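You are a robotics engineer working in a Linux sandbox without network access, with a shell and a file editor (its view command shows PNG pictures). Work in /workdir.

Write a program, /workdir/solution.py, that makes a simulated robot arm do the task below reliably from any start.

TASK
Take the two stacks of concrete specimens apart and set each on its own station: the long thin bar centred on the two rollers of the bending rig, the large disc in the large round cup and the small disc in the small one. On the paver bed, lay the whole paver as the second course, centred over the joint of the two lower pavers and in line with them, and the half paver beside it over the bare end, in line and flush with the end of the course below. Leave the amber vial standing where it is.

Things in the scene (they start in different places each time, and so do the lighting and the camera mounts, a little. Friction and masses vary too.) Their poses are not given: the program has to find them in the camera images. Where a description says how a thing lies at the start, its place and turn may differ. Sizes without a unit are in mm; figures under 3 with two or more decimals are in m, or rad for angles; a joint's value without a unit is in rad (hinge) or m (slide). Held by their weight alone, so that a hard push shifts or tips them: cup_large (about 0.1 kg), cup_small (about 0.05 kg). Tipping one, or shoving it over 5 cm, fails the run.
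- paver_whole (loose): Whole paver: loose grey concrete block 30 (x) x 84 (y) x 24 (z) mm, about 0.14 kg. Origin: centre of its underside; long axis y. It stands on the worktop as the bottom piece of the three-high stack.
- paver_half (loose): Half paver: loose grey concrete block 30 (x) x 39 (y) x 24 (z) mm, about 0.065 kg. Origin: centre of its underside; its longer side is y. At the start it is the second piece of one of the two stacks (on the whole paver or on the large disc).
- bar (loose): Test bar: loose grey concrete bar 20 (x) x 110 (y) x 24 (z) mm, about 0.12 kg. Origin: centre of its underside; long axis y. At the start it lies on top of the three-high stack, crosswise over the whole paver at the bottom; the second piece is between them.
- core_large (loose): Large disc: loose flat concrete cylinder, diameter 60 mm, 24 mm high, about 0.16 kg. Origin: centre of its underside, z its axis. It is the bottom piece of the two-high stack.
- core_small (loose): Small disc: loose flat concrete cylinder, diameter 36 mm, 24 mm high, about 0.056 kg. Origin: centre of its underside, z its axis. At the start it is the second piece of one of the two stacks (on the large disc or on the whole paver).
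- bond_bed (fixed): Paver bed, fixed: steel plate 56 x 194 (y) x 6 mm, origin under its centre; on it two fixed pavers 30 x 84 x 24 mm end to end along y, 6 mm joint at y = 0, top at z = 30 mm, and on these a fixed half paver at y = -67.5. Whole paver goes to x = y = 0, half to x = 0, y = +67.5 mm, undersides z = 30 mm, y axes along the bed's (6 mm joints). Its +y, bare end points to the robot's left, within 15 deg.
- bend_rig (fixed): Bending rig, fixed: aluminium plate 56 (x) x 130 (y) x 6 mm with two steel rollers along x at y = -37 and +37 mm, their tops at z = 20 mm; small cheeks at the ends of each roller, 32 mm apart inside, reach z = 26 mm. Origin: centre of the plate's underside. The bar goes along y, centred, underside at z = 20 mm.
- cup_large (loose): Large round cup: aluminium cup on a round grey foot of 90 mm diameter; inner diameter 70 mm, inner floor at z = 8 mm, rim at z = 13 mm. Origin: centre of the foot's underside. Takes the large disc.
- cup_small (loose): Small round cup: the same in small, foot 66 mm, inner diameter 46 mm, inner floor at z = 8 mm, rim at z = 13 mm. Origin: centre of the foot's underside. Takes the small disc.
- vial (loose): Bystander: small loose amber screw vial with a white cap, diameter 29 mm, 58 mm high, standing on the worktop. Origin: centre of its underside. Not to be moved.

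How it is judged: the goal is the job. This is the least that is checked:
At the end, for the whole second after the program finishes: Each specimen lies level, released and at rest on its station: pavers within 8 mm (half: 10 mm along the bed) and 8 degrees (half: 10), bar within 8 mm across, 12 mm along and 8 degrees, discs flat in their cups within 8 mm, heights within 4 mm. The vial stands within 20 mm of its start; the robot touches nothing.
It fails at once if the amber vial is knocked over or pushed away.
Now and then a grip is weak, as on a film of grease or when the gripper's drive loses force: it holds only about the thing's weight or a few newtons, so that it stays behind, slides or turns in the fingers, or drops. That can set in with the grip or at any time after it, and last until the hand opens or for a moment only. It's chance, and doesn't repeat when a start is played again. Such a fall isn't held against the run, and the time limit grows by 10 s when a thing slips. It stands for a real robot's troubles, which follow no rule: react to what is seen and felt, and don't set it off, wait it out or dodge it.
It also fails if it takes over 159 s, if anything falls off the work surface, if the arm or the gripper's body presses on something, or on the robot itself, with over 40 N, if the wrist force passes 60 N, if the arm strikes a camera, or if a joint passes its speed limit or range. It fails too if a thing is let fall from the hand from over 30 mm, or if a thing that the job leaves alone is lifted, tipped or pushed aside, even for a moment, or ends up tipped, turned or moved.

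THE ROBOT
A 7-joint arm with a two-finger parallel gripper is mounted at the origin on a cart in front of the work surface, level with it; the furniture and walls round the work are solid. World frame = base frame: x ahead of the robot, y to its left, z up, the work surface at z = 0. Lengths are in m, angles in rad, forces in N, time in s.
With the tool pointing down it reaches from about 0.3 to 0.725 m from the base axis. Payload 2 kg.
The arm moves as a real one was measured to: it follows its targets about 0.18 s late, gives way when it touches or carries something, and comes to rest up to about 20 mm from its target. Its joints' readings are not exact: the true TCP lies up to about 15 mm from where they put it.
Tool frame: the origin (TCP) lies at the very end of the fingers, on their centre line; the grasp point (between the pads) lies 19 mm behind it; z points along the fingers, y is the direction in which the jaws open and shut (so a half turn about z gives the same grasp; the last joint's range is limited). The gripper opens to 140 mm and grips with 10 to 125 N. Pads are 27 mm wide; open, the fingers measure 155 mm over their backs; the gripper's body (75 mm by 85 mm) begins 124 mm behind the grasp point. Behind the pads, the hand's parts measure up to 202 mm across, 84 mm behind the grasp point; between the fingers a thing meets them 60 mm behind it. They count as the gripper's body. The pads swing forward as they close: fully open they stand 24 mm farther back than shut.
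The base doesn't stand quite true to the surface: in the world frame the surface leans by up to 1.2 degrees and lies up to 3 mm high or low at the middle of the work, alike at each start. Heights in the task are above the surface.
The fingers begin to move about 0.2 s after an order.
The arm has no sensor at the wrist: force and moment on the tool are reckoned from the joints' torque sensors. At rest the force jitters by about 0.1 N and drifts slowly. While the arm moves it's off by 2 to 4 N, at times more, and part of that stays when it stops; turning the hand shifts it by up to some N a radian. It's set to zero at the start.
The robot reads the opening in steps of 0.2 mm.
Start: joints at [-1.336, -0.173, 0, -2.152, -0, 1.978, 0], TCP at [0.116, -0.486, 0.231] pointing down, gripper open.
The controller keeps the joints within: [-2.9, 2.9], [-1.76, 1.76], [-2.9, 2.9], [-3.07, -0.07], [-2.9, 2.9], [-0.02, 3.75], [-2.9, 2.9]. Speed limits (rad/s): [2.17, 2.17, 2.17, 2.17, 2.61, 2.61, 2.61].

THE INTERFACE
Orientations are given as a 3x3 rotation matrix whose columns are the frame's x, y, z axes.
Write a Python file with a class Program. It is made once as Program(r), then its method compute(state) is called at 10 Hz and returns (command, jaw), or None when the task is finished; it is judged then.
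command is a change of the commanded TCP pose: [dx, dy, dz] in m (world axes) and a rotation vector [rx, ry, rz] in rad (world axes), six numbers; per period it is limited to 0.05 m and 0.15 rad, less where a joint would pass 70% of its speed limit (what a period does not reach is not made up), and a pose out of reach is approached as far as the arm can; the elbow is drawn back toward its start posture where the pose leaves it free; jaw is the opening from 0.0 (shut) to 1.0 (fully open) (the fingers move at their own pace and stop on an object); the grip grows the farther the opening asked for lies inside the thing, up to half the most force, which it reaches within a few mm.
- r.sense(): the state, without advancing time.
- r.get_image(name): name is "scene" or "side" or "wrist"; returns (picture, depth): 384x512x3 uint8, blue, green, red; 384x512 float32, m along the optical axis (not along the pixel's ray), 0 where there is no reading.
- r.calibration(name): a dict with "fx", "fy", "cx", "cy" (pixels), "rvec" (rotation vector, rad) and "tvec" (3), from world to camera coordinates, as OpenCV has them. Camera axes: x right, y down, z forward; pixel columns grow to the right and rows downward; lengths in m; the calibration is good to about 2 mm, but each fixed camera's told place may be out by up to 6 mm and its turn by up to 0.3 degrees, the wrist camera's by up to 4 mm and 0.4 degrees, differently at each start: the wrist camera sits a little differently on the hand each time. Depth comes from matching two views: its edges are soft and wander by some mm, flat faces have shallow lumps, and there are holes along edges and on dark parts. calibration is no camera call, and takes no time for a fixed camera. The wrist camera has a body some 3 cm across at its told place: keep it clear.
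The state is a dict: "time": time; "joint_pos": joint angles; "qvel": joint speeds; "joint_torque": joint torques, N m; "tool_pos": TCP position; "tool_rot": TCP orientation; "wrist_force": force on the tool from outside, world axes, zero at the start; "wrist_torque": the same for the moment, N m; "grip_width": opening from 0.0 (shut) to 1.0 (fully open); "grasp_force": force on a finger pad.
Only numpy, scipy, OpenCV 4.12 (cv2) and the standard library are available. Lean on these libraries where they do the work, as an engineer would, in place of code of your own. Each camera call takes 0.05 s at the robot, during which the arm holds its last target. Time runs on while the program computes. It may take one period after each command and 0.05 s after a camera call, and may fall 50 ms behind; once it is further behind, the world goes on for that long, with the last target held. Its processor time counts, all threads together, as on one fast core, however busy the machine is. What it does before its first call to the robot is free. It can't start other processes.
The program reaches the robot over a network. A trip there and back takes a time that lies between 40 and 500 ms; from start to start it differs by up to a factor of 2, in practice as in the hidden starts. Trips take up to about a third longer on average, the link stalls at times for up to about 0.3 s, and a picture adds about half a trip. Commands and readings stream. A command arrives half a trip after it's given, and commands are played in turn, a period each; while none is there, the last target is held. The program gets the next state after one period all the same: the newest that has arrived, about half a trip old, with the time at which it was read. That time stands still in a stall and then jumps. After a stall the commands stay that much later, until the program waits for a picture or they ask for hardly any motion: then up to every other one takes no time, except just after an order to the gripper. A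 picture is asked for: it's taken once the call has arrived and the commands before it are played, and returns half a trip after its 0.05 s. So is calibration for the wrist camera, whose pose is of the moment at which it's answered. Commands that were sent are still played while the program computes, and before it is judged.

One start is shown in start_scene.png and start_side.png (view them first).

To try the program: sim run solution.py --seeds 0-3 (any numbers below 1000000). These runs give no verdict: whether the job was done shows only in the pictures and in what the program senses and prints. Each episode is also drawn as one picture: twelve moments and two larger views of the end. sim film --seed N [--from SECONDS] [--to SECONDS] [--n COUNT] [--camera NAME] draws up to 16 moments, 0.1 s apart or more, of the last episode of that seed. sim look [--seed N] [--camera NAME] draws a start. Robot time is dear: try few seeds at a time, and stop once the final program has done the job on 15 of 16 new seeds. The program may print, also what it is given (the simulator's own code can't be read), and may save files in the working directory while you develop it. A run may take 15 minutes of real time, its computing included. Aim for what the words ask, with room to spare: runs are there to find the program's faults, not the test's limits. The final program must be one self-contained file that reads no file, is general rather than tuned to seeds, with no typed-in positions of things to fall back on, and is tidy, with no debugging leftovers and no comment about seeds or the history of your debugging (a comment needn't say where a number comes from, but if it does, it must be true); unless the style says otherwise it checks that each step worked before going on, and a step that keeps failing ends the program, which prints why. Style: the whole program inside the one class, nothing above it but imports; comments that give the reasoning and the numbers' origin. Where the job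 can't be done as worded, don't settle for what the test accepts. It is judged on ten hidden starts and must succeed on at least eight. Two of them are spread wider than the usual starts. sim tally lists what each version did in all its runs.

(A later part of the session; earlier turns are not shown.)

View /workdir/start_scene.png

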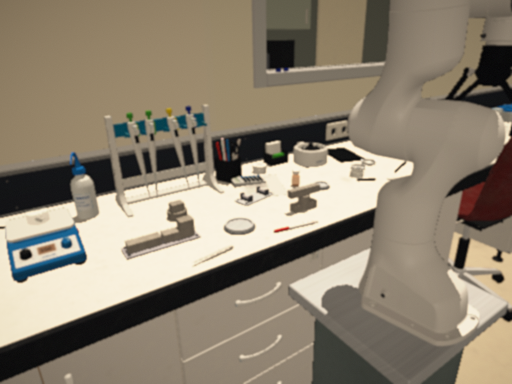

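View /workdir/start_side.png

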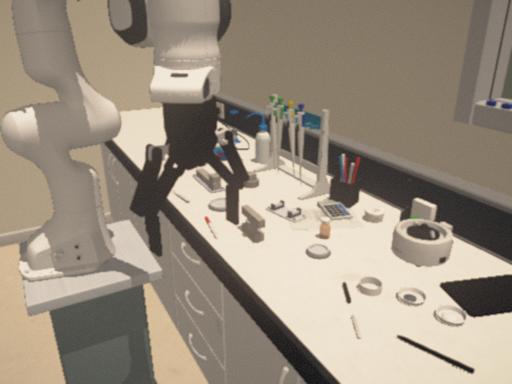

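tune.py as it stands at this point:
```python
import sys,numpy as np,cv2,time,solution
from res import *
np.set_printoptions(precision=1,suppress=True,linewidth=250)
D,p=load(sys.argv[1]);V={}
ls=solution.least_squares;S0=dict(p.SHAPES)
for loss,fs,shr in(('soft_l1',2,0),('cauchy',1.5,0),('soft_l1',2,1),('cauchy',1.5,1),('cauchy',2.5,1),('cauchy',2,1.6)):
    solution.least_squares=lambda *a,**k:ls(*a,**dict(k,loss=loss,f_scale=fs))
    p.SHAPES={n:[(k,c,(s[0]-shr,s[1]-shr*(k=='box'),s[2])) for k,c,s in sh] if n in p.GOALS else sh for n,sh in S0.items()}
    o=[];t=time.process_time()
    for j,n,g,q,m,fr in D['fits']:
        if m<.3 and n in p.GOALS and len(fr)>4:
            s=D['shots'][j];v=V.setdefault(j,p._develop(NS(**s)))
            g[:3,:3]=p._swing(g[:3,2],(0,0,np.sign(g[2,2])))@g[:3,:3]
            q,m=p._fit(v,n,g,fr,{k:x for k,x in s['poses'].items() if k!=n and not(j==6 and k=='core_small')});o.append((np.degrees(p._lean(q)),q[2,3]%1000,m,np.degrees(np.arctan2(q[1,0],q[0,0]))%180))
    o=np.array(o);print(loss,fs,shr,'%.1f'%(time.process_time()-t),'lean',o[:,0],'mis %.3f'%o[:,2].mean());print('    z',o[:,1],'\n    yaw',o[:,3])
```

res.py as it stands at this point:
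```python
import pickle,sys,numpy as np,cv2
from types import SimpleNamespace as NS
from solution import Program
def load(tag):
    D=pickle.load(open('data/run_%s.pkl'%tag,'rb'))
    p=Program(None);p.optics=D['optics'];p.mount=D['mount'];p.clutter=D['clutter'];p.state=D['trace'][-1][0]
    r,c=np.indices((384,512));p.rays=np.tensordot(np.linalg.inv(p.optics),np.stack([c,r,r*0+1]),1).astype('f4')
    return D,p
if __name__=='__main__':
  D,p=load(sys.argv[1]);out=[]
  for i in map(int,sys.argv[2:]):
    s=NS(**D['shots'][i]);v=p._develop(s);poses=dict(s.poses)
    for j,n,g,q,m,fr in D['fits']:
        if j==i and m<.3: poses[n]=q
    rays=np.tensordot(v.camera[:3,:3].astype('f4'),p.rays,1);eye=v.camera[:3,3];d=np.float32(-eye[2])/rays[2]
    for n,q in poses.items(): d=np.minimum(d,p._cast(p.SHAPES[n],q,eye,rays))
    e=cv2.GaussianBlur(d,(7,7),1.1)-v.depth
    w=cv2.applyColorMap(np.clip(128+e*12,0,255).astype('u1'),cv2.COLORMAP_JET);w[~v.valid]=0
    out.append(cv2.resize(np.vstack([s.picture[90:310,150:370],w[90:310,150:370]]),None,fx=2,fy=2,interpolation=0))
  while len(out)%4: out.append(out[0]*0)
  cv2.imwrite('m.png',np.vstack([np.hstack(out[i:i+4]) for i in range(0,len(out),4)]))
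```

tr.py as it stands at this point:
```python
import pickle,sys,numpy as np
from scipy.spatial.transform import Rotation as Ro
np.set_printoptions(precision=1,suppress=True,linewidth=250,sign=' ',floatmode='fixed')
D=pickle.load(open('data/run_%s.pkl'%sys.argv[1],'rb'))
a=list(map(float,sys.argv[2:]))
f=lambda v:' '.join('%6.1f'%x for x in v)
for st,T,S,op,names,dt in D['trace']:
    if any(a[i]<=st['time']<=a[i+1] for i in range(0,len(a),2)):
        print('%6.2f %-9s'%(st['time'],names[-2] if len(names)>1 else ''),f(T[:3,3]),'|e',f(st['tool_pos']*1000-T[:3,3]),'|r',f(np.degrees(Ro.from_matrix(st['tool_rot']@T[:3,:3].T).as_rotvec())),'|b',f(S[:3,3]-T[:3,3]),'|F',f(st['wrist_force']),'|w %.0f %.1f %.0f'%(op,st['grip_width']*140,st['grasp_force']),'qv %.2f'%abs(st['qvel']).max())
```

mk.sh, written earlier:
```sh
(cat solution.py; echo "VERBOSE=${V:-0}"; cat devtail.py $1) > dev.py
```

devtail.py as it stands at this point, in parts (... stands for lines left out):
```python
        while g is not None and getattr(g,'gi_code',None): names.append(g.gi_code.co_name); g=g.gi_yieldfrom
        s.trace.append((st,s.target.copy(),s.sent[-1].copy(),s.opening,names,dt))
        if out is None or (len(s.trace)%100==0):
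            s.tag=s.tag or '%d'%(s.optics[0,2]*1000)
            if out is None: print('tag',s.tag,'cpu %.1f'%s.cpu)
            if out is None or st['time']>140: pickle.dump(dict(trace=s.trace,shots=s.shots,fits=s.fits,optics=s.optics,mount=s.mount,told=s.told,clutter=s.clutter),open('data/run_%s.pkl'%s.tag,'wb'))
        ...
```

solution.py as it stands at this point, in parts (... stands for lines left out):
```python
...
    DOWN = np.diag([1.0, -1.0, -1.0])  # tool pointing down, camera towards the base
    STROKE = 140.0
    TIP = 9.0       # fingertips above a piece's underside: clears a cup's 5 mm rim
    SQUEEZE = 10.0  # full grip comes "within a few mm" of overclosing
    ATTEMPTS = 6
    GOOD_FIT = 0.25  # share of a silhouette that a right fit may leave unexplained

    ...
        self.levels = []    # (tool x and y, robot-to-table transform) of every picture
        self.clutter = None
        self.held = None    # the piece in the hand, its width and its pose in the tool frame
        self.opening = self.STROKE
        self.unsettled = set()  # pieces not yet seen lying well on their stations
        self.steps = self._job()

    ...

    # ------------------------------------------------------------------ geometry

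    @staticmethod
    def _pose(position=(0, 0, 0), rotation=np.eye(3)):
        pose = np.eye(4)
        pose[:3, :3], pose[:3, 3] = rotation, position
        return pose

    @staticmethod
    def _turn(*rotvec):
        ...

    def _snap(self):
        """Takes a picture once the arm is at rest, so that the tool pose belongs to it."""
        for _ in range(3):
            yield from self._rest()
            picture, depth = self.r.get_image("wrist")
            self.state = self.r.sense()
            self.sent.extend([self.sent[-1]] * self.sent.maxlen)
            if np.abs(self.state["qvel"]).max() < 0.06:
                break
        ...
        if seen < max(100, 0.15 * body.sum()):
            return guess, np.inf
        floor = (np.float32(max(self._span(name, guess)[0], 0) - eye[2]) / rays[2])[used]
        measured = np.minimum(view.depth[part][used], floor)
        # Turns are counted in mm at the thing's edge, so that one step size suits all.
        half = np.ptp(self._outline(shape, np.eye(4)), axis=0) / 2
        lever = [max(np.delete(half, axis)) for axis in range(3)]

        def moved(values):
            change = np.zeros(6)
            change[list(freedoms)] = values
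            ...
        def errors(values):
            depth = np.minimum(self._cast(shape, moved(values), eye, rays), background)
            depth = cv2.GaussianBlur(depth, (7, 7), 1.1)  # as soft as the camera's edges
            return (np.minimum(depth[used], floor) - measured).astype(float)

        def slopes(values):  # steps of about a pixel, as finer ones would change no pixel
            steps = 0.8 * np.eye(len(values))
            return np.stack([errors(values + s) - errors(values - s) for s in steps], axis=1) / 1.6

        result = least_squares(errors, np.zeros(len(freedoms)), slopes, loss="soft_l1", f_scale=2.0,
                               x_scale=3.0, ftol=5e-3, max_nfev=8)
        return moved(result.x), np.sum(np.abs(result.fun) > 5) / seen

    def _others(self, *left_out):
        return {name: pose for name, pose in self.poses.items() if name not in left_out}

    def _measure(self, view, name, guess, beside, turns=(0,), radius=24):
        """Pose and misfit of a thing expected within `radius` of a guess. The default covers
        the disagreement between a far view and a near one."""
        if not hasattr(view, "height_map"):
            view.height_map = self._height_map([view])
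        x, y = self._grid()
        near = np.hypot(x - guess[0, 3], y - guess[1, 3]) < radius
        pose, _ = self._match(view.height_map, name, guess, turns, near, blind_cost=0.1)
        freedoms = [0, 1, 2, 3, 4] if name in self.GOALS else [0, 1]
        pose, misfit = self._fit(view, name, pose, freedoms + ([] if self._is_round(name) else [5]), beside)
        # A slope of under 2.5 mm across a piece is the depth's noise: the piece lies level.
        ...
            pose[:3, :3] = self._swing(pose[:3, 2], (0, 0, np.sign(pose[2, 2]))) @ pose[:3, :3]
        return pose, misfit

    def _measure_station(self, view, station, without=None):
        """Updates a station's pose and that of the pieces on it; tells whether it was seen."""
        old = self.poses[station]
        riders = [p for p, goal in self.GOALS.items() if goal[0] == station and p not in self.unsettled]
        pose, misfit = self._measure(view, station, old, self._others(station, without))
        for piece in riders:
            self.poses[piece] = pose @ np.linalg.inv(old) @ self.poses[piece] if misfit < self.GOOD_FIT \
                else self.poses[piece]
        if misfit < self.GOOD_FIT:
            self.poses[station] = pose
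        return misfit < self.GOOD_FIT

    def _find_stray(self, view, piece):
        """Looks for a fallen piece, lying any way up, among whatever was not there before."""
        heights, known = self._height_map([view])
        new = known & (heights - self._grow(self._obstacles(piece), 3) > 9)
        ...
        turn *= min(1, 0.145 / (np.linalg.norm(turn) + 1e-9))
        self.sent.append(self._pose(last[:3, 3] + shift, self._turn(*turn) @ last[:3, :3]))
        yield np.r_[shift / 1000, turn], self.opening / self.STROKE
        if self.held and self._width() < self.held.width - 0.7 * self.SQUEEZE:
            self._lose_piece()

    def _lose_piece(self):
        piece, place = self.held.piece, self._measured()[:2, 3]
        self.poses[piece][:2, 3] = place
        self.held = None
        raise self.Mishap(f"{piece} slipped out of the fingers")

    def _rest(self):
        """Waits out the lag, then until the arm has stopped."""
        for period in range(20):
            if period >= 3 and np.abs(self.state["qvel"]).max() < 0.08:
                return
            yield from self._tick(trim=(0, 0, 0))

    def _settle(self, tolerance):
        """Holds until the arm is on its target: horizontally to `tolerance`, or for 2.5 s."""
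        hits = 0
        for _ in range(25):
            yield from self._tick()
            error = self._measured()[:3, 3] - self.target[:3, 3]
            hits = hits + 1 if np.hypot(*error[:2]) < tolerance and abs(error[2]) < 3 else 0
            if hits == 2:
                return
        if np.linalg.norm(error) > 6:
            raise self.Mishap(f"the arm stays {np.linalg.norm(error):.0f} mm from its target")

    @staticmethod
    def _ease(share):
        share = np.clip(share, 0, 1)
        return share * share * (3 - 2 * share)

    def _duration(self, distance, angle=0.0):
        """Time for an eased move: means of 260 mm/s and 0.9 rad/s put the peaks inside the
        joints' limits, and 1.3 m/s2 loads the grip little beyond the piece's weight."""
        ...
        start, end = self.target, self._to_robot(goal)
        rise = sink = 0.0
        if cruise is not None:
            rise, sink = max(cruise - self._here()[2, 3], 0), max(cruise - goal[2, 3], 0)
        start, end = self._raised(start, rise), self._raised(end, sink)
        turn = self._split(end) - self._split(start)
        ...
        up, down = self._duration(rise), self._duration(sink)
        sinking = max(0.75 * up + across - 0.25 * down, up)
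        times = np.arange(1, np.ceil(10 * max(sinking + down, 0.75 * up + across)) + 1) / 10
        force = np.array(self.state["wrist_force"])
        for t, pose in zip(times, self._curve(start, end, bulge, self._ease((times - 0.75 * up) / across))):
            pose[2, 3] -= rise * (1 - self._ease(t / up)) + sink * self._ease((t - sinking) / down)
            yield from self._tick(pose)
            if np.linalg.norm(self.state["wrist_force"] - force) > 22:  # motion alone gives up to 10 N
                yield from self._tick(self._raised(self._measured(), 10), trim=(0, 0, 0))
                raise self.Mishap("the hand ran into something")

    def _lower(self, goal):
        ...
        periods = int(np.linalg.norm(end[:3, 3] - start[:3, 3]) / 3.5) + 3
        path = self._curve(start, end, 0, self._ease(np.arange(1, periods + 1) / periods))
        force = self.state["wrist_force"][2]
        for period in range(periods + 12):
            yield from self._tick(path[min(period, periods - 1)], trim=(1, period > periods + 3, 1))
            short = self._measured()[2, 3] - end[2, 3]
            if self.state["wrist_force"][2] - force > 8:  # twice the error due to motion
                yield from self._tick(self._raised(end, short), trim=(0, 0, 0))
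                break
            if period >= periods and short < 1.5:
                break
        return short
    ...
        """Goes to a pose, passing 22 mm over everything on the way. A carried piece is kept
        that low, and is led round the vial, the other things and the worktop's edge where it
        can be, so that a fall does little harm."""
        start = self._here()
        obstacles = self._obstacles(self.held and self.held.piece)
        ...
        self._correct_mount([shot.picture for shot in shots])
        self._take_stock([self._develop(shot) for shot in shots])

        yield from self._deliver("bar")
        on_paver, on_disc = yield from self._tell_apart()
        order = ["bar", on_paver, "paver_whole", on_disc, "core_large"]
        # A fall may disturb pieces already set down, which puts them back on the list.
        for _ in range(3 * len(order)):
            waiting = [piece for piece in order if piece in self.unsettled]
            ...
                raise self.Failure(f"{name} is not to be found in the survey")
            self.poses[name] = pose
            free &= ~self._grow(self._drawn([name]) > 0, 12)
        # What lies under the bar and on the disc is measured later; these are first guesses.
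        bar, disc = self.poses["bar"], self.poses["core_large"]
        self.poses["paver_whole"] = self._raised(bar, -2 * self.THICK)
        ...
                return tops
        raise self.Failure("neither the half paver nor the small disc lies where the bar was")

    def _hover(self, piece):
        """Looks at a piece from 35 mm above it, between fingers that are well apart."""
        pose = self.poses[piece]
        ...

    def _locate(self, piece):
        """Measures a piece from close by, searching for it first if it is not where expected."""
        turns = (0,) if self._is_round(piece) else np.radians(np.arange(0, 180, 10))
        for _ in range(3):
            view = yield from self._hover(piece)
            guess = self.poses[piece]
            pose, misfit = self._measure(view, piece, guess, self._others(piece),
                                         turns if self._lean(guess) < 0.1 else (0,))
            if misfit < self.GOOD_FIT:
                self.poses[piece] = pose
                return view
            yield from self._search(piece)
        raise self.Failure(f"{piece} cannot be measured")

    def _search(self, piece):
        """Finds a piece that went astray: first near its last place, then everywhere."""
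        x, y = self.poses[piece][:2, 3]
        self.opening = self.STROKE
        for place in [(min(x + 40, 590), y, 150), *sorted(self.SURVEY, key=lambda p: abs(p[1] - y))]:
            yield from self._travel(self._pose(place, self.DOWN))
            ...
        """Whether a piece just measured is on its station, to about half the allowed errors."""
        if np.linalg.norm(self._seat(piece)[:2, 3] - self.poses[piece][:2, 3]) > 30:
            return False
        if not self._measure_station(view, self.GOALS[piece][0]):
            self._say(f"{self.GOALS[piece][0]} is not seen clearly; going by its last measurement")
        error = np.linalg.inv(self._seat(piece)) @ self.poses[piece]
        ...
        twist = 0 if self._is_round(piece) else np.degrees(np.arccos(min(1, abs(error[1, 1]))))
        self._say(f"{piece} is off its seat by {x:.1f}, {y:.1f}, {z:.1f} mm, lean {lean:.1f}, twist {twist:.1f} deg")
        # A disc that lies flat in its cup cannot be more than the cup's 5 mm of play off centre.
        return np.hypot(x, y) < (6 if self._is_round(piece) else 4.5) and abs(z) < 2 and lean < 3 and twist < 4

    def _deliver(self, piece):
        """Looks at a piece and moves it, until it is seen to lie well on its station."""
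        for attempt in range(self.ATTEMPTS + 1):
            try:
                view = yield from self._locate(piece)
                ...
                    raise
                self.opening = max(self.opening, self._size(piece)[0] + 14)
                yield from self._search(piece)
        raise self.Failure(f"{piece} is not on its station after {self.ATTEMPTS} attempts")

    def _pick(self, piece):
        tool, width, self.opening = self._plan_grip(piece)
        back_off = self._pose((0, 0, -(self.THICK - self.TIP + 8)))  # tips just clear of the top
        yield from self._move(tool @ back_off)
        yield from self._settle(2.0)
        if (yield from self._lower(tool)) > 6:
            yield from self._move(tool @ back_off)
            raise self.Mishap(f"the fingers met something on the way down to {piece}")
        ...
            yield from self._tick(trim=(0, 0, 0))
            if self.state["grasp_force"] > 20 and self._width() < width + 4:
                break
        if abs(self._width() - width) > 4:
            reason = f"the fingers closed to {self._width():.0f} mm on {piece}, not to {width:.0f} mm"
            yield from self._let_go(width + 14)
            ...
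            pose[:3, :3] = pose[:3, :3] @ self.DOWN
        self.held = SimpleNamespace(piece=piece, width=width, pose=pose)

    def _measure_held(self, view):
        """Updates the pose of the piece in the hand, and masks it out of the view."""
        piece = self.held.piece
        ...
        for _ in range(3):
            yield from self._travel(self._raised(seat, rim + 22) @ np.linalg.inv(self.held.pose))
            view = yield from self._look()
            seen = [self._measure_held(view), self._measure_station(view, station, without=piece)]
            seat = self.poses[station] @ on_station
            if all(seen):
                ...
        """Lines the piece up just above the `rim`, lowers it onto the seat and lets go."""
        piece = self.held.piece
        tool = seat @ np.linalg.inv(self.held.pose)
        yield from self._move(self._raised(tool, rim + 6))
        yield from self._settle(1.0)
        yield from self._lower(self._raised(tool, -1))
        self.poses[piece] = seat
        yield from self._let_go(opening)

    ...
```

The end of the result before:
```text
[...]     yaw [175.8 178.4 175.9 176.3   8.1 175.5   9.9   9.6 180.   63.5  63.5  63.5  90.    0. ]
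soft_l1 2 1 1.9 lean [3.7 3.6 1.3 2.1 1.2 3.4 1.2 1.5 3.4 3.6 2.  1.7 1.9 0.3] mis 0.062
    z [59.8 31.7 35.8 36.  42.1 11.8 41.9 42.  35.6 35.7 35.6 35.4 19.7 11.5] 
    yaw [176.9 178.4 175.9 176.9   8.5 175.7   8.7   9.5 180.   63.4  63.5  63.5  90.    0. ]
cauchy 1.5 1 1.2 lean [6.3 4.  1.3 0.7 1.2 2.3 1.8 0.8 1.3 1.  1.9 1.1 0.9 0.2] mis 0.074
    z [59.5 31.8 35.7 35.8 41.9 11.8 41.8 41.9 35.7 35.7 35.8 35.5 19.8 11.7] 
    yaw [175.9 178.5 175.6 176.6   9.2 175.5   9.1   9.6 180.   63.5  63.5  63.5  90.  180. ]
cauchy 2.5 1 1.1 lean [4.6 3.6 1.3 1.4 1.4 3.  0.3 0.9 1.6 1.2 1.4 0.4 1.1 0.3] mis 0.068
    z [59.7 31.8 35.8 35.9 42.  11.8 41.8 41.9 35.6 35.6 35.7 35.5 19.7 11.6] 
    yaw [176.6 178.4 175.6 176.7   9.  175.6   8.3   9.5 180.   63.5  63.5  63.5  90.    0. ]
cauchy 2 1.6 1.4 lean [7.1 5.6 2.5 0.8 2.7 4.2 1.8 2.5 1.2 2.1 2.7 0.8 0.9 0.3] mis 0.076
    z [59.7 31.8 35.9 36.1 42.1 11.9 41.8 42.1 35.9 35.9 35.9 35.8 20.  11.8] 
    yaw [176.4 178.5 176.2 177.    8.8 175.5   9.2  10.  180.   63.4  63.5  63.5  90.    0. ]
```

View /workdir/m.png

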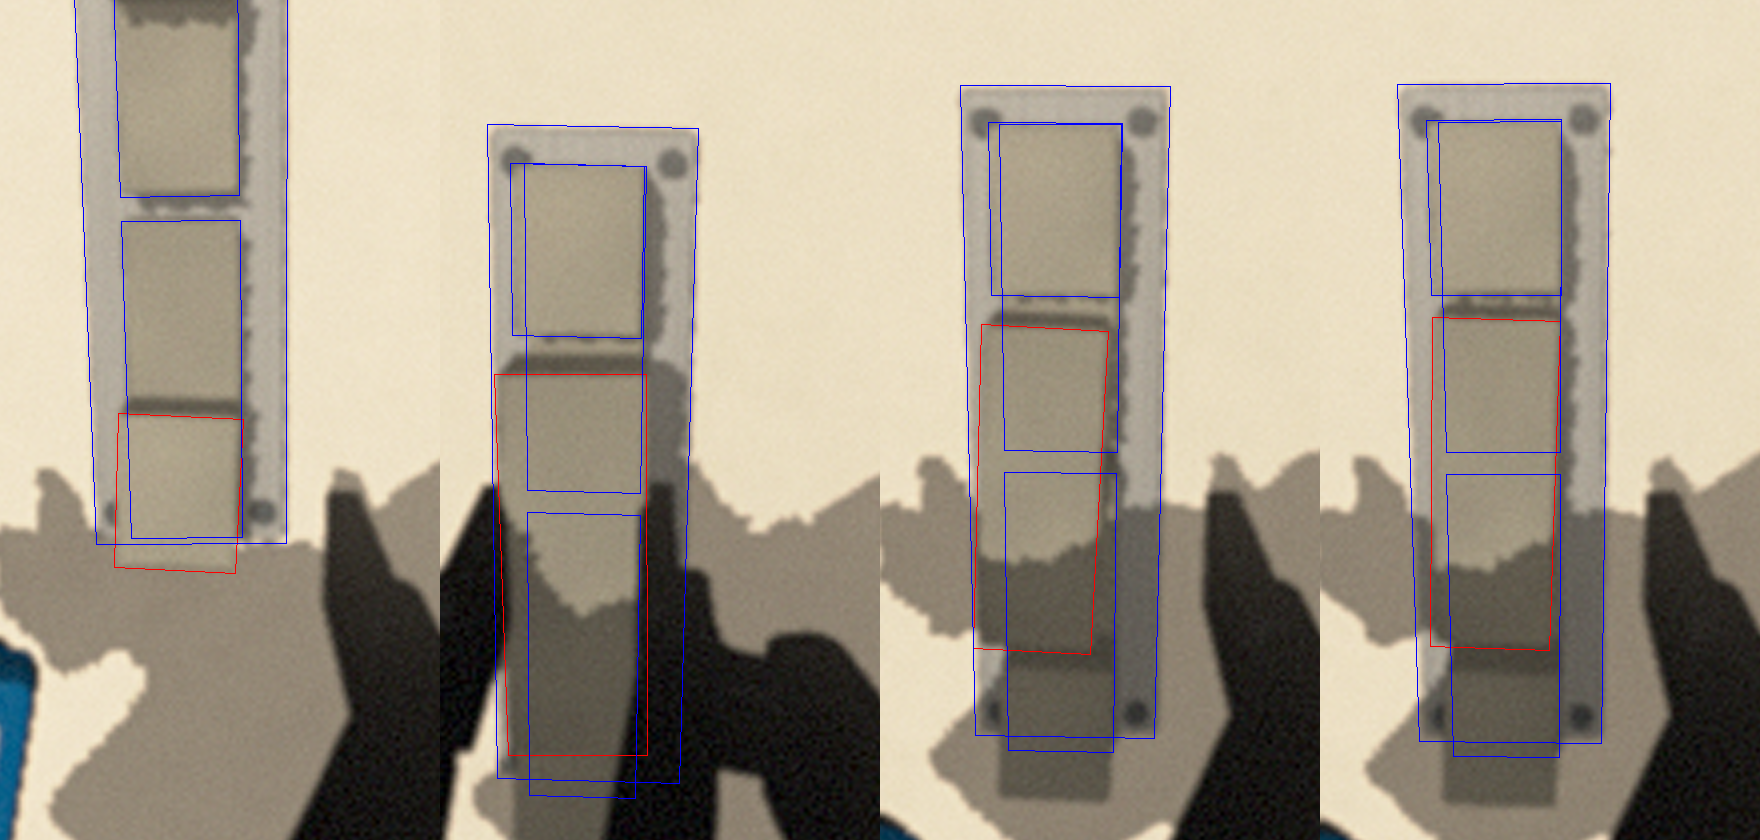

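```bash
cd /workdir; cat > ed.py <<'E'
def edit(pairs,f='solution.py'):
    s=open(f).read()
    for a,b in pairs:
        if isinstance(a,tuple):
            i=s.index(a[0]);j=s.index(a[1],i+1);s=s[:i]+b+s[j:]
        else:
            assert s.count(a)==1,(s.count(a),a);s=s.replace(a,b)
    open(f,'w').write(s)
E
python3 - <<'E'
from ed import edit
edit([
('''    SQUEEZE = 10.0  # full grip comes "within a few mm" of overclosing
''','''    SQUEEZE = 14.0  # overclosing: well past the 3 to 4 mm that the fingers flex at full grip
'''),
('''        measured = np.minimum(view.depth[part][used], floor)
''','''        measured = np.minimum(view.depth[part][used], floor)
        # Depth is good to about 0.9 mm on a face; on an edge it wanders by part of a pixel too.
        depth = np.where(view.depth[part] > 0, view.depth[part], cv2.medianBlur(view.depth[part], 3))
        steepness = cv2.morphologyEx(depth, cv2.MORPH_GRADIENT, np.ones((3, 3)))[used] / 2
        noise = np.hypot(0.9, 0.5 * np.clip(steepness - 1.5, 0, 12))
'''),
('''            return (np.minimum(depth[used], floor) - measured).astype(float)
''','''            return (np.minimum(depth[used], floor) - measured).astype(float) / noise
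'''),
('f_scale=2.0','f_scale=1.5'),
('np.sum(np.abs(result.fun) > 5) / seen','np.sum(np.abs(result.fun * noise) > 5) / seen'),
(('    def _measure_station','    def _find_stray'),'''    def _remeasure(self, view, name, without=None):
        """Updates a known thing's pose, and that of the pieces set on it. Tells whether it was
        seen. The second, wider search is for a cup that a falling piece has shifted."""
        old = self.poses[name]
        riders = [piece for piece, goal in self.GOALS.items() if goal[0] == name and piece not in self.unsettled]
        for radius in (24, 55):
            pose, misfit = self._measure(view, name, old, without, riders, radius=radius)
            if misfit < self.GOOD_FIT:
                for piece in riders:
                    self.poses[piece] = pose @ np.linalg.inv(old) @ self.poses[piece]
                self.poses[name] = pose
                return True
        return False

'''),
(('    def _measure(self','        if not hasattr'),'''    def _measure(self, view, name, guess, without=None, riders=(), turns=(0,), radius=24):
        """Pose and misfit of a thing expected within `radius` of a guess (the default covers
        the disagreement between a far view and a near one). `riders` move along with it."""
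'''),
('''        freedoms = [0, 1, 2, 3, 4] if name''','''        beside = self._others(name, without)
        beside.update({piece: pose @ np.linalg.inv(guess) @ self.poses[piece] for piece in riders})
        freedoms = [0, 1, 2, 3, 4] if name'''),
('''        if self.held and self._width() < self.held.width - 0.7 * self.SQUEEZE:
            self._lose_piece()
''','''        if self.held and self._width() < self.held.width - 0.7 * self.SQUEEZE:
            piece, self.held = self.held.piece, None
            self.poses[piece][:2, 3] = self._measured()[:2, 3]
            self._doubt(self.poses[piece])
            raise self.Mishap(f"{piece} slipped out of the fingers")
'''),
(('    def _lose_piece','    @staticmethod'),'''    def _rest(self):
        """Waits out the lag, then until hand and fingers have all but stopped."""
        for period in range(25):
            before, then = self._measured(), self.state["time"]
            yield from self._tick(trim=(0, 0, 0))
            step, lapse = np.linalg.inv(before) @ self._measured(), self.state["time"] - then
            still = (np.linalg.norm(step[:3, 3]) < 25 * lapse
                     and np.linalg.norm(self._rotvec(step[:3, :3])) < 0.08 * lapse)
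            if period >= 2 and still and (self.held or abs(self._width() - self.opening) < 3):
                return

    def _settle(self, tolerance):
        """Holds until the arm is on its target, horizontally to within `tolerance`. Friction
        may hold it a little way off; after 2.5 s that has to do."""
        hits = 0
        for _ in range(25):
            yield from self._tick()
            error = self._measured()[:3, 3] - self.target[:3, 3]
            hits = hits + 1 if np.hypot(*error[:2]) < tolerance and abs(error[2]) < 2.5 else 0
            if hits == 2:
                return
        if np.linalg.norm(error) > 6:
            raise self.Mishap(f"the arm stays {np.linalg.norm(error):.0f} mm from its target")

'''),
('''        force = np.array(self.state["wrist_force"])
        for t, pose''','''        forces = [self.state["wrist_force"]]
        for t, pose'''),
('''            if np.linalg.norm(self.state["wrist_force"] - force) > 22:  # motion alone gives up to 10 N
                yield from self._tick(self._raised(self._measured(), 10), trim=(0, 0, 0))
''','''            # Motion alone changes the reckoned force by up to about 10 N.
            forces.append(self.state["wrist_force"])
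            if np.linalg.norm(np.mean(forces[-2:], axis=0) - np.median(forces[:3], axis=0)) > 20:
                for _ in range(4):
                    yield from self._tick(self._raised(self._measured(), 10), trim=(0, 0, 0))
'''),
('''        for period in range(periods + 12):''','''        for period in range(periods + 16):'''),
('''trim=(1, period > periods + 3, 1))''','''trim=(1, period > periods + 2, 0))'''),
('''            if period >= periods and short < 1.5:''','''            if period >= periods and short < 2:'''),
(('        yield from self._deliver("bar")','        # A fall may'),'''        on_disc, on_paver = yield from self._tell_apart()
        order = [on_disc, "bar", on_paver, "paver_whole", "core_large"]
'''),
(('        # What lies under the bar','    def _hover'),'''        # Of the whole paver only what sticks out from under the bar is seen. Which second
        # piece is which takes a closer look; this pairing is a first guess.
        bar = self.poses["bar"]
        under = np.hypot(x - bar[0, 3], y - bar[1, 3])
        self.poses["paver_whole"], _ = self._match(
            (heights, known & (heights < 1.5 * self.THICK)), "paver_whole",
            self._pose((0, 0, self.THICK / 2)), any_way, under < 12, blind_cost=0.1)
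        self.poses["core_small"] = self._raised(bar, -self.THICK)
        self.poses["paver_half"] = self._raised(self.poses["core_large"], self.THICK)
        taken = self._grow(self._drawn(self.poses) > 0, 9) | (under < 65)
        self.clutter = np.where(taken, 0, np.maximum(cv2.medianBlur(heights, 5), 0)).astype(np.float32)

    def _tell_apart(self):
        """Sees which second piece lies on the large disc. Returns it, and the one under the bar."""
        pair = ["paver_half", "core_small"]
        on_disc, under_bar = (self.poses[piece] for piece in pair)
        for _ in range(2):
            view = yield from self._hover("paver_half")
            fits = {piece: self._measure(view, piece, on_disc, "paver_half", turns=self._turns(piece, on_disc))
                    for piece in pair}
            pair.sort(key=lambda piece: fits[piece][1])
            if fits[pair[0]][1] < self.GOOD_FIT:
                self.poses[pair[0]], self.poses[pair[1]] = fits[pair[0]][0], under_bar
                return pair
        raise self.Failure("neither the half paver nor the small disc is seen on the large disc")

    def _turns(self, piece, guess):
        """The turns about the vertical to try when matching a piece."""
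        if self._is_round(piece) or self._lean(guess) > 0.1:
            return (0,)
        return np.radians(np.arange(0, 180, 10))

    def _doubt(self, pose):
        """Puts the pieces near a fall back on the list, to be looked at again."""
        self.unsettled |= {p for p in self.GOALS if np.linalg.norm(self.poses[p][:2, 3] - pose[:2, 3]) < 110}

'''),
(('        turns = (0,) if self._is_round(piece) else','            if misfit <'),'''        for _ in range(3):
            view = yield from self._hover(piece)
            guess = self.poses[piece]
            pose, misfit = self._measure(view, piece, guess, turns=self._turns(piece, guess))
'''),
('''                self.poses[piece] = pose
                return
        raise self.Failure(f"{piece} is nowhere''','''                self.poses[piece] = pose
                # The fingers must pass between it and its neighbours, so measure those too.
                for other, at in self._others(piece).items():
                    if np.linalg.norm(at[:2, 3] - pose[:2, 3]) < 130:
                        self._remeasure(view, other)
                self._doubt(pose)
                return
        raise self.Failure(f"{piece} is nowhere'''),
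('self._measure_station(view, self.GOALS[piece][0])','self._remeasure(view, self.GOALS[piece][0])'),
('self._measure_station(view, station, without=piece)','self._remeasure(view, station, without=piece)'),
('''        return np.hypot(x, y) < (6 if self._is_round(piece) else 4.5) and abs(z) < 2 and lean < 3 and twist < 4
''','''        return (np.hypot(x, y) < (6 if self._is_round(piece) else 4.5) and abs(z) < 2 and lean < 3
                and twist < (5 if piece == "paver_half" else 4))
'''),
(('        for attempt in range(self.ATTEMPTS + 1)','        raise self.Failure(f"{piece} is not on'),'''        astray = False
        for attempt in range(self.ATTEMPTS + 1):
            try:
                if astray:
                    yield from self._search(piece)
                    astray = False
                if not self.held:
                    if self._lies_well((yield from self._locate(piece)), piece):
                        self.unsettled.discard(piece)
                        return
                    if attempt == self.ATTEMPTS:
                        break
                    yield from self._pick(piece)
                yield from self._place(piece)
            except self.Mishap as reason:
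                self._say(str(reason))
                astray = not self.held
'''),
('''        self.opening = self.STROKE
        for place in [(min''','''        if self._here()[2, 3] < 100:  # open wide only well above the things
            yield from self._move(self._raised(self._measured_here(), 40))
        self.opening = self.STROKE
        for place in [(min'''.replace('self._measured_here()','self._here()')),
('''        yield from self._settle(2.0)
        if (yield from self._lower(tool)) > 6:''','''        yield from self._settle(2.5)
        if (yield from self._lower(tool)) > 6:'''),
('''        if abs(self._width() - width) > 4:''','''        if not width - 8 < self._width() < width + 4:'''),
(('        yield from self._move(self._raised(tool, rim + 6))','        self.poses[piece] = seat'),'''        # Joint friction lets the hand stray some mm in a descent, so the last one is kept short.
        yield from self._move(self._raised(tool, rim + 5))
        if rim > 10:
            yield from self._settle(2.0)
            yield from self._lower(self._raised(tool, 5))
        yield from self._settle(1.0)
        if (yield from self._lower(self._raised(tool, -1))) > 4:
            yield from self._move(self._raised(tool, rim + 15))
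            raise self.Mishap(f"{piece} met something before it was down")
'''),
])
edit([("    def _measure_held","""    def _tick(s,*a,**k):
        if s.held and s.state['grasp_force']<45 and getattr(s,'wk',-9)<s.state['time']-1:
            s.wk=s.state['time']; print('   WEAK %.1f F %.1f w %.1f'%(s.wk,s.state['grasp_force'],s._width()))
        yield from super()._tick(*a,**k)
    def _measure_held""")],'devtail.py')
E
sed -i "s/^for loss,fs,shr in.*/for loss,fs,shr in(('soft_l1',1.5,0),('cauchy',2,0),('soft_l1',1.5,.6)):/" tune.py; python3 tune.py 252618; V=0 sh mk.sh; sim run dev.py --seeds 2-4
```

```text
soft_l1 1.5 0 1.0 lean [0.4 1.5 0.6 0.4 0.4 0.3 0.6 0.4 1.1 1.7 1.4 0.8 1.3 0.1] mis 0.094
    z [59.6 31.7 35.6 35.7 41.8 11.6 41.7 41.8 35.6 35.6 35.6 35.5 19.7 11.6] 
    yaw [177.  178.4 176.5 176.2   8.2 175.4   8.3   9.5 180.   63.5  63.5  63.5  90.    0. ]
cauchy 2 0 0.9 lean [0.  0.9 0.5 0.5 0.4 0.2 0.2 0.4 1.1 0.8 1.7 0.7 0.9 0.1] mis 0.094
    z [59.6 31.7 35.6 35.7 41.8 11.6 41.7 41.8 35.6 35.6 35.7 35.6 19.7 11.6] 
    yaw [177.  178.4 176.5 176.4   8.2 175.7   8.3   9.5 180.   63.5  63.5  63.5  90.    0. ]
soft_l1 1.5 0.6 1.1 lean [2.3 3.4 0.8 0.5 0.5 0.7 0.  0.4 0.7 0.7 0.5 0.4 0.9 0.1] mis 0.077
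    z [59.6 31.9 35.7 35.8 41.9 11.7 41.8 41.9 35.7 35.7 35.8 35.6 19.7 11.7] 
    yaw [177.  178.4 176.2 176.7   8.7 175.6   8.4   9.4 180.   63.5  63.5  63.5  90.  180. ]
seed 2: ran (88.4 s, 3.21 s of it while the program computed)
  peaks (forces smoothed over 0.04 s; joint_speed as a share of its limit): {'wrist_N': 8.57, 'joint_speed': 0.65}
  printed:
    mount [ -84.6  -12.8 -222.5] [-3.1  0.6  2. ]
    survey bond_bed [ 458. -246.    0.] -10 0.05
    survey bar [620.  54.  60.] 0 0.23
    survey bend_rig [454. 320.   0.] 165 0.09
    survey vial [432.  80.   0.] 0 0.10
    survey core_large [ 554. -300.   12.] 0 0.04
    survey cup_large [532. 134.   0.] 0 0.02
    survey cup_small [ 642. -236.    0.] 0 0.03
       15.8 shot 3 fit paver_half [ 553.9 -293.9   35.5] yaw -0.9 lean 4.4 misfit 0.379 moved [ 1.9  0.1 -0.5]
       WEAK 22.6 F 29.2 w 33.7
    [ 28.6 s] core_small is off its seat by -1.4, -1.2, -0.3 mm, lean 0.0, twist 0.0 deg
    [ 41.8 s] bar is off its seat by -0.8, -0.7, 0.1 mm, lean 0.0, twist 0.4 deg
    [ 54.8 s] paver_half is off its seat by -0.7, -0.8, -0.1 mm, lean 0.0, twist 2.1 deg
       WEAK 59.7 F 37.6 w 28.0
       62.5 shot 14 fit bond_bed [ 459.7 -239.5    0. ] yaw -10.5 lean 0.0 misfit 0.269 moved [1.7 0.5 0. ]
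       62.5 shot 14 fit bond_bed [ 459.7 -239.5    0. ] yaw -10.5 lean 0.0 misfit 0.269 moved [1.7 0.5 0. ]
    [ 62.5 s] bond_bed is not seen clearly
       63.5 shot 15 fit bond_bed [ 459.7 -238.6    0. ] yaw -10.3 lean 0.0 misfit 0.292 moved [1.7 1.4 0. ]
       63.5 shot 15 fit bond_bed [ 459.7 -238.6    0. ] yaw -10.3 lean 0.0 misfit 0.292 moved [1.7 1.4 0. ]
    [ 63.5 s] bond_bed is not seen clearly
       64.2 shot 16 fit bond_bed [ 459.4 -239.1    0. ] yaw -10.9 lean 0.0 misfit 0.310 moved [1.4 0.9 0. ]
       64.2 shot 16 fit bond_bed [ 459.4 -239.1    0. ] yaw -10.9 lean 0.0 misfit 0.310 moved [1.4 0.9 0. ]
    [ 64.2 s] bond_bed is not seen clearly
       73.0 shot 17 fit bond_bed [ 459.8 -239.1    0. ] yaw -10.7 lean 0.0 misfit 0.229 moved [1.8 0.9 0. ]
    [ 73.0 s] paver_whole is off its seat by -1.2, -0.3, -0.1 mm, lean 0.0, twist 1.3 deg
       WEAK 78.3 F 27.3 w 57.8
    [ 86.9 s] core_large is off its seat by -1.2, -1.8, -0.1 mm, lean 0.0, twist 0.0 deg
    [ 86.9 s] all five pieces were seen lying on their stations
    tag 252618 cpu 3.3
seed 3: ran (87.85 s, 2.9 s of it while the program computed)
  peaks (forces smoothed over 0.04 s; joint_speed as a share of its limit): {'wrist_N': 8.75, 'joint_speed': 0.64}
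  printed:
    mount [ -81.6  -13.8 -220. ] [-0.1 -0.3  4.5]
    survey bond_bed [500. 290.   0.] 0 0.06
    survey bar [ 444. -182.   60.] 7 0.20
    survey bend_rig [618. -16.   0.] 172 0.09
    survey vial [ 588. -238.    0.] 0 0.13
    survey core_large [566. 104.  12.] 0 0.07
    survey cup_large [ 542. -374.    0.] 0 0.03
    survey cup_small [646. 230.   0.] 0 0.04
       14.1 shot 3 fit paver_half [565.8 112.2  35.3] yaw 2.1 lean 0.7 misfit 0.338 moved [-0.2  0.2 -0.7]
    [ 25.4 s] core_small is off its seat by 1.3, -0.3, -0.5 mm, lean 0.0, twist 0.0 deg
    [ 39.4 s] bar is off its seat by -1.1, 1.6, -0.5 mm, lean 0.0, twist 0.7 deg
    [ 54.1 s] paver_half is off its seat by 2.6, 1.2, -0.4 mm, lean 0.0, twist 2.8 deg
       65.9 shot 14 fit bond_bed [495.8 301.3   0. ] yaw 2.4 lean 0.0 misfit 0.151 moved [-0.2  1.3  0. ]
       71.2 shot 15 fit bond_bed [495.2 301.4   0. ] yaw 2.2 lean 0.0 misfit 0.155 moved [-0.8  1.4  0. ]
    [ 71.2 s] paver_whole is off its seat by 3.1, 0.7, -0.5 mm, lean 0.0, twist 0.9 deg
       86.4 shot 18 fit cup_large [ 542.3 -367.5    0. ] yaw 0.0 lean 0.0 misfit 0.157 moved [0.3 0.5 0. ]
    [ 86.4 s] core_large is off its seat by 1.7, -0.7, -0.5 mm, lean 0.0, twist 0.0 deg
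    [ 86.4 s] all five pieces were seen lying on their stations
    tag 252618 cpu 3.1
seed 4: ran (81.43 s, 2.8 s of it while the program computed)
  peaks (forces smoothed over 0.04 s; joint_speed as a share of its limit): {'wrist_N': 12.27, 'joint_speed': 0.64}
  printed:
    mount [ -81.3  -13.6 -225.3] [ 0.2 -0.2 -0.9]
    survey bond_bed [ 558. -172.    0.] -10 0.06
    survey bar [626.  62.  60.] 172 0.25
    survey bend_rig [440. 276.   0.] 172 0.07
    survey vial [ 650. -228.    0.] 0 0.19
    survey core_large [474. 132.  12.] 0 0.05
    survey cup_large [ 422. -376.    0.] 0 0.02
    survey cup_small [560. 206.   0.] 0 0.03
       14.2 shot 3 fit core_small [474.2 140.8  36.3] yaw 0.1 lean 4.0 misfit 0.413 moved [0.2 0.8 0.3]
    [ 25.4 s] paver_half is off its seat by 2.4, 2.6, -0.2 mm, lean 0.0, twist 0.2 deg
    [ 39.3 s] bar is off its seat by -0.3, -0.2, -0.0 mm, lean 0.0, twist 0.1 deg
       WEAK 44.9 F 29.9 w 33.5
       WEAK 46.0 F 10.5 w 34.9
       WEAK 47.0 F 10.5 w 34.9
       WEAK 48.0 F 10.5 w 34.9
    [ 50.6 s] core_small is off its seat by 0.2, -1.3, -0.3 mm, lean 0.0, twist 0.0 deg
       65.8 shot 15 fit bond_bed [ 557.6 -163.4    0. ] yaw -10.3 lean 0.0 misfit 0.166 moved [-2.4 -1.4  0. ]
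    [ 65.8 s] paver_whole is off its seat by 2.8, -0.0, -0.2 mm, lean 0.0, twist 0.0 deg
    [ 80.0 s] core_large is off its seat by -1.5, 1.8, -0.1 mm, lean 0.0, twist 0.0 deg
    [ 80.0 s] all five pieces were seen lying on their stations
    tag 252618 cpu 3.0
seed 2 drawn, picture: /workdir/pics/film_5_2.png
seed 3 drawn, picture: /workdir/pics/film_5_3.png
seed 4 drawn, picture: /workdir/pics/film_5_4.png
3 run
```

View /workdir/pics/film_5_2.png

```bash
cd /workdir; sed -i "s/'%d'%(s.optics\[0,2\]\*1000)/'%d'%(abs(s.mount[:3,3]).sum()*1e3%1e5)/" devtail.py; python3 - <<'E'
from ed import edit
edit([('np.sum(np.abs(result.fun * noise) > 5) / seen','np.sum(np.abs(result.fun) > 4) / seen')])
E
cat > refit.py <<'E'
import sys,numpy as np,cv2,time,solution
from res import *
D,p=load(sys.argv[1]);V={}
for j,n,g,q,m,fr in D['fits']:
    s=D['shots'][j];v=V.setdefault(j,p._develop(NS(**s)));poses=dict(s['poses'])
    for j2,n2,_,q2,m2,_ in D['fits']:
        if j2==j and j>3: poses[n2]=q2
    q2,m2=p._fit(v,n,g,fr,{k:x for k,x in poses.items() if k!=n and not(j==3 and k in('core_small','paver_half'))})
    g2=g.copy();g2[0,3]+=14
    print(j,n,'%.3f -> %.3f'%(m,m2), 'off14: %.3f %.1f'%((lambda r:(r[1],np.linalg.norm(r[0][:3,3]-q[:3,3])))(p._fit(v,n,g2,[1],{k:x for k,x in poses.items() if k!=n}))))
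E
python3 refit.py 252618; python3 tr.py 252618 44 49.5 | cut -c1-42,118-
```

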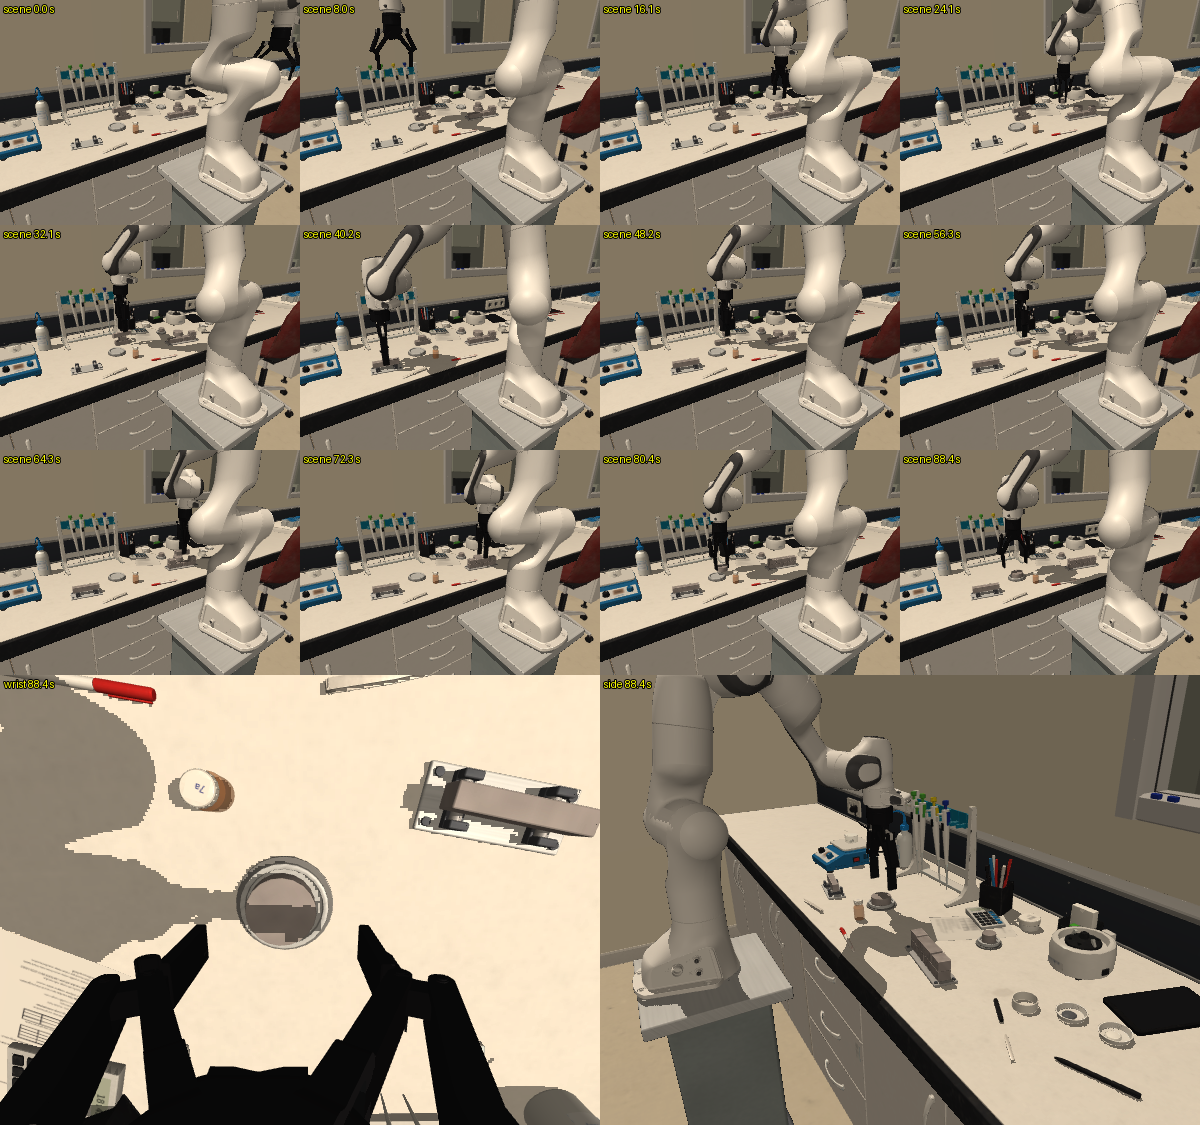

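```text
3 paver_half 0.379 -> 0.249 off14: 0.661 12.1
3 core_small 0.052 -> 0.000 off14: 1.035 13.1
4 core_small 0.071 -> 0.004 off14: 0.735 13.0
5 core_small 0.033 -> 0.000 off14: 0.120 7.5
5 cup_small 0.002 -> 0.004 off14: 0.892 14.2
6 core_small 0.019 -> 0.000 off14: 0.313 6.0
6 cup_small 0.026 -> 0.001 off14: 0.809 13.9
7 bar 0.086 -> 0.001 off14: 0.985 13.5
8 bar 0.050 -> 0.011 off14: 1.237 14.3
8 bend_rig 0.038 -> 0.026 off14: 0.546 11.6
9 bar 0.053 -> 0.000 off14: 1.025 13.1
9 bend_rig 0.113 -> 0.029 off14: 0.639 13.9
10 paver_half 0.057 -> 0.002 off14: 0.719 14.1
11 paver_half 0.026 -> 0.006 off14: 0.583 13.1
11 bond_bed 0.023 -> 0.012 off14: 0.781 11.1
12 paver_half 0.048 -> 0.001 off14: 0.684 14.2
12 bond_bed 0.053 -> 0.009 off14: 0.785 13.2
13 paver_whole 0.047 -> 0.005 off14: 0.737 13.3
14 paver_whole 0.023 -> 0.002 off14: 0.663 13.8
14 bond_bed 0.269 -> 0.042 off14: 0.767 12.3
14 bond_bed 0.269 -> 0.042 off14: 0.767 12.3
15 paver_whole 0.031 -> 0.002 off14: 0.640 13.8
15 bond_bed 0.292 -> 0.027 off14: 0.780 12.4
15 bond_bed 0.292 -> 0.027 off14: 0.780 12.4
16 paver_whole 0.022 -> 0.004 off14: 0.642 13.9
16 bond_bed 0.310 -> 0.046 off14: 0.766 12.7
16 bond_bed 0.310 -> 0.046 off14: 0.766 12.7
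17 paver_whole 0.081 -> 0.009 off14: 0.692 13.4
17 bond_bed 0.229 -> 0.045 off14: 0.839 12.2
18 core_large 0.047 -> 0.006 off14: 0.606 16.3
19 core_large 0.022 -> 0.001 off14: 0.011 1.4
19 cup_large 0.003 -> 0.001 off14: 1.079 13.0
20 core_large 0.045 -> 0.000 off14: 0.011 1.1
20 cup_large 0.066 -> 0.004 off14: 0.883 13.3
 44.22 _tick      616.3   60.3   74.6 |e  .6   -1.4    0.5 |w 58 80.0 0 qv 0.01
 44.33 _tick      616.0   63.7   65.1 |e  .9   -1.2    0.4 |w 58 80.0 0 qv 0.00
 44.43 _tick      616.0   64.5   62.6 |e  .6   -1.3    0.8 |w 58 80.0 0 qv 0.02
 44.52 _tick      616.0   64.5   62.6 |e  .9   -2.3    1.4 |w 58 72.1 0 qv 0.05
 44.63 _tick      616.0   64.5   62.6 |e  .1    0.2    1.1 |w 58 58.1 0 qv 0.12
 44.73 _tick      616.0   64.5   62.6 |e  .1   -0.7    0.1 |w 58 58.1 0 qv 0.15
 44.83 _tick      616.0   64.5   62.6 |e  .1   -0.1   -0.1 |w 58 58.1 0 qv 0.12
 44.93 _tick      616.0   64.5   62.6 |e  .4   -1.3    0.1 |w 58 58.1 0 qv 0.06
 45.03 _tick      616.0   64.5   62.6 |e  .9   -1.0    0.8 |w 58 58.1 0 qv 0.05
 45.13 _tick      616.0   64.5   62.6 |e  .1   -0.1   -0.0 |w 58 58.1 0 qv 0.05
 45.23 _tick      616.0   64.5   62.6 |e  .2   -0.5    0.1 |w 58 58.1 0 qv 0.05
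 45.33 _tick      616.0   64.5   61.8 |e  .5   -0.8    0.1 |w 58 58.1 0 qv 0.05
 45.43 _tick      616.1   64.5   59.7 |e  .2   -0.6   -0.3 |w 58 58.1 0 qv 0.04
 45.49 _tick      616.2   64.5   56.6 |e  .2   -0.7   -0.5 |w 58 58.1 0 qv 0.04
 45.62 _tick      616.3   64.4   53.0 |e  .8   -1.2    0.1 |w 58 58.1 0 qv 0.03
 45.73 _tick      616.5   64.4   49.2 |e  .3   -1.7   -0.6 |w 58 58.1 0 qv 0.02
 45.83 _tick      616.6   64.4   45.6 |e  .0   -1.2   -0.4 |w 58 58.1 0 qv 0.02
 45.92 _tick      616.7   64.4   42.5 |e  .3   -1.0   -0.0 |w 58 58.1 0 qv 0.03
 46.02 _tick      616.8   64.3   40.4 |e  .0   -1.5    0.2 |w 58 58.1 0 qv 0.05
 46.13 _tick      616.8   64.3   39.6 |e  .2   -1.8    0.3 |w 58 58.1 0 qv 0.07
 46.23 _tick      616.8   64.3   39.6 |e  .4   -1.2    0.1 |w 58 58.1 0 qv 0.08
 46.33 _tick      616.8   64.3   39.6 |e  .7   -1.3   -0.7 |w 58 58.1 0 qv 0.08
 46.44 _tick      616.8   64.3   39.6 |e  .1   -0.6    0.6 |w 58 58.1 0 qv 0.06
 46.53 _tick      616.8   64.3   39.6 |e  .3   -0.7   -0.3 |w 58 58.1 0 qv 0.04
 46.63 _tick      616.8   64.3   39.6 |e  .3   -0.6   -0.8 |w 16 58.1 0 qv 0.02
 46.73 _tick      616.8   64.3   39.6 |e  .1   -0.2   -0.6 |w 16 58.1 0 qv 0.02
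 46.83 _tick      616.8   64.3   39.6 |e  .3   -0.5   -0.5 |w 16 58.1 0 qv 0.02
 46.93 _tick      616.8   64.3   39.6 |e  .7   -0.6   -0.4 |w 16 58.1 0 qv 0.02
 47.03 _tick      616.8   64.3   39.6 |e  .4   -0.9   -0.6 |w 16 58.1 0 qv 0.02
 47.13 _tick      616.8   64.3   39.6 |e  .3   -0.8   -0.7 |w 16 46.0 0 qv 0.02
 47.23 _tick      616.8   64.3   44.9 |e  .6   -1.0    0.7 |w 16 26.8 63 qv 0.02
 47.33 _tick      616.8   64.3   56.2 |e  .4   -1.3   -0.8 |w 16 26.8 63 qv 0.02
 47.42 _tick      616.5   64.2   66.5 |e  .4   -1.9    1.4 |w 16 26.8 64 qv 0.01
 47.53 _tick      608.7   59.2   69.8 |e  .3   -2.0    1.8 |w 16 26.8 64 qv 0.01
 47.63 _tick      592.4   47.9   70.9 |e  .2   -1.9    1.8 |w 16 26.8 64 qv 0.01
 47.73 _tick      570.9   30.9   72.4 |e  .5   -1.6   -1.5 |w 16 26.8 63 qv 0.02
 47.83 _tick      547.5    8.5   74.3 |e  .2   -1.5   -1.9 |w 16 26.8 63 qv 0.08
 47.92 _tick      525.0  -18.6   76.3 |e  .1    0.6   -1.6 |w 16 26.8 63 qv 0.14
 48.03 _tick      505.5  -49.0   78.5 |e  .1    0.3   -0.6 |w 16 26.8 63 qv 0.23
 48.13 _tick      490.2  -81.1   80.6 |e  .6    0.8   -1.7 |w 16 26.8 63 qv 0.47
 48.23 _tick      479.5 -112.7   82.5 |e  .0    0.5   -1.6 |w 16 26.8 63 qv 0.68
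 48.33 _tick      472.9 -140.9   84.2 |e  .5   -0.4   -1.1 |w 16 26.8 63 qv 0.77
 48.43 _tick      469.5 -162.7   85.4 |e  .7   -0.3   -1.1 |w 16 26.8 63 qv 0.73
 48.53 _tick      468.2 -175.0   86.0 |e  .6   -1.4   -0.8 |w 16 26.8 63 qv 0.59
 48.63 _tick      468.0 -176.5   86.1 |e  .9   -1.1   -2.4 |w 16 26.8 63 qv 0.54
 48.73 _tick      468.0 -176.5   86.1 |e  .9   -1.0   -1.0 |w 16 26.8 63 qv 0.53
 48.83 _tick      468.0 -176.5   86.1 |e  .8   -1.6   -1.1 |w 16 26.8 63 qv 0.45
 48.93 _tick      468.0 -176.5   86.1 |e  .4   -2.0   -1.1 |w 16 26.8 63 qv 0.31
 49.03 _tick      468.0 -176.5   86.1 |e  .2   -1.7   -1.8 |w 16 26.8 63 qv 0.15
 49.12 _tick      468.0 -176.5   86.1 |e  .6   -0.8   -2.0 |w 16 26.8 63 qv 0.02
 49.23 _tick      468.7 -174.7   81.6 |e  .9   -0.7   -1.8 |w 16 26.8 63 qv 0.03
```

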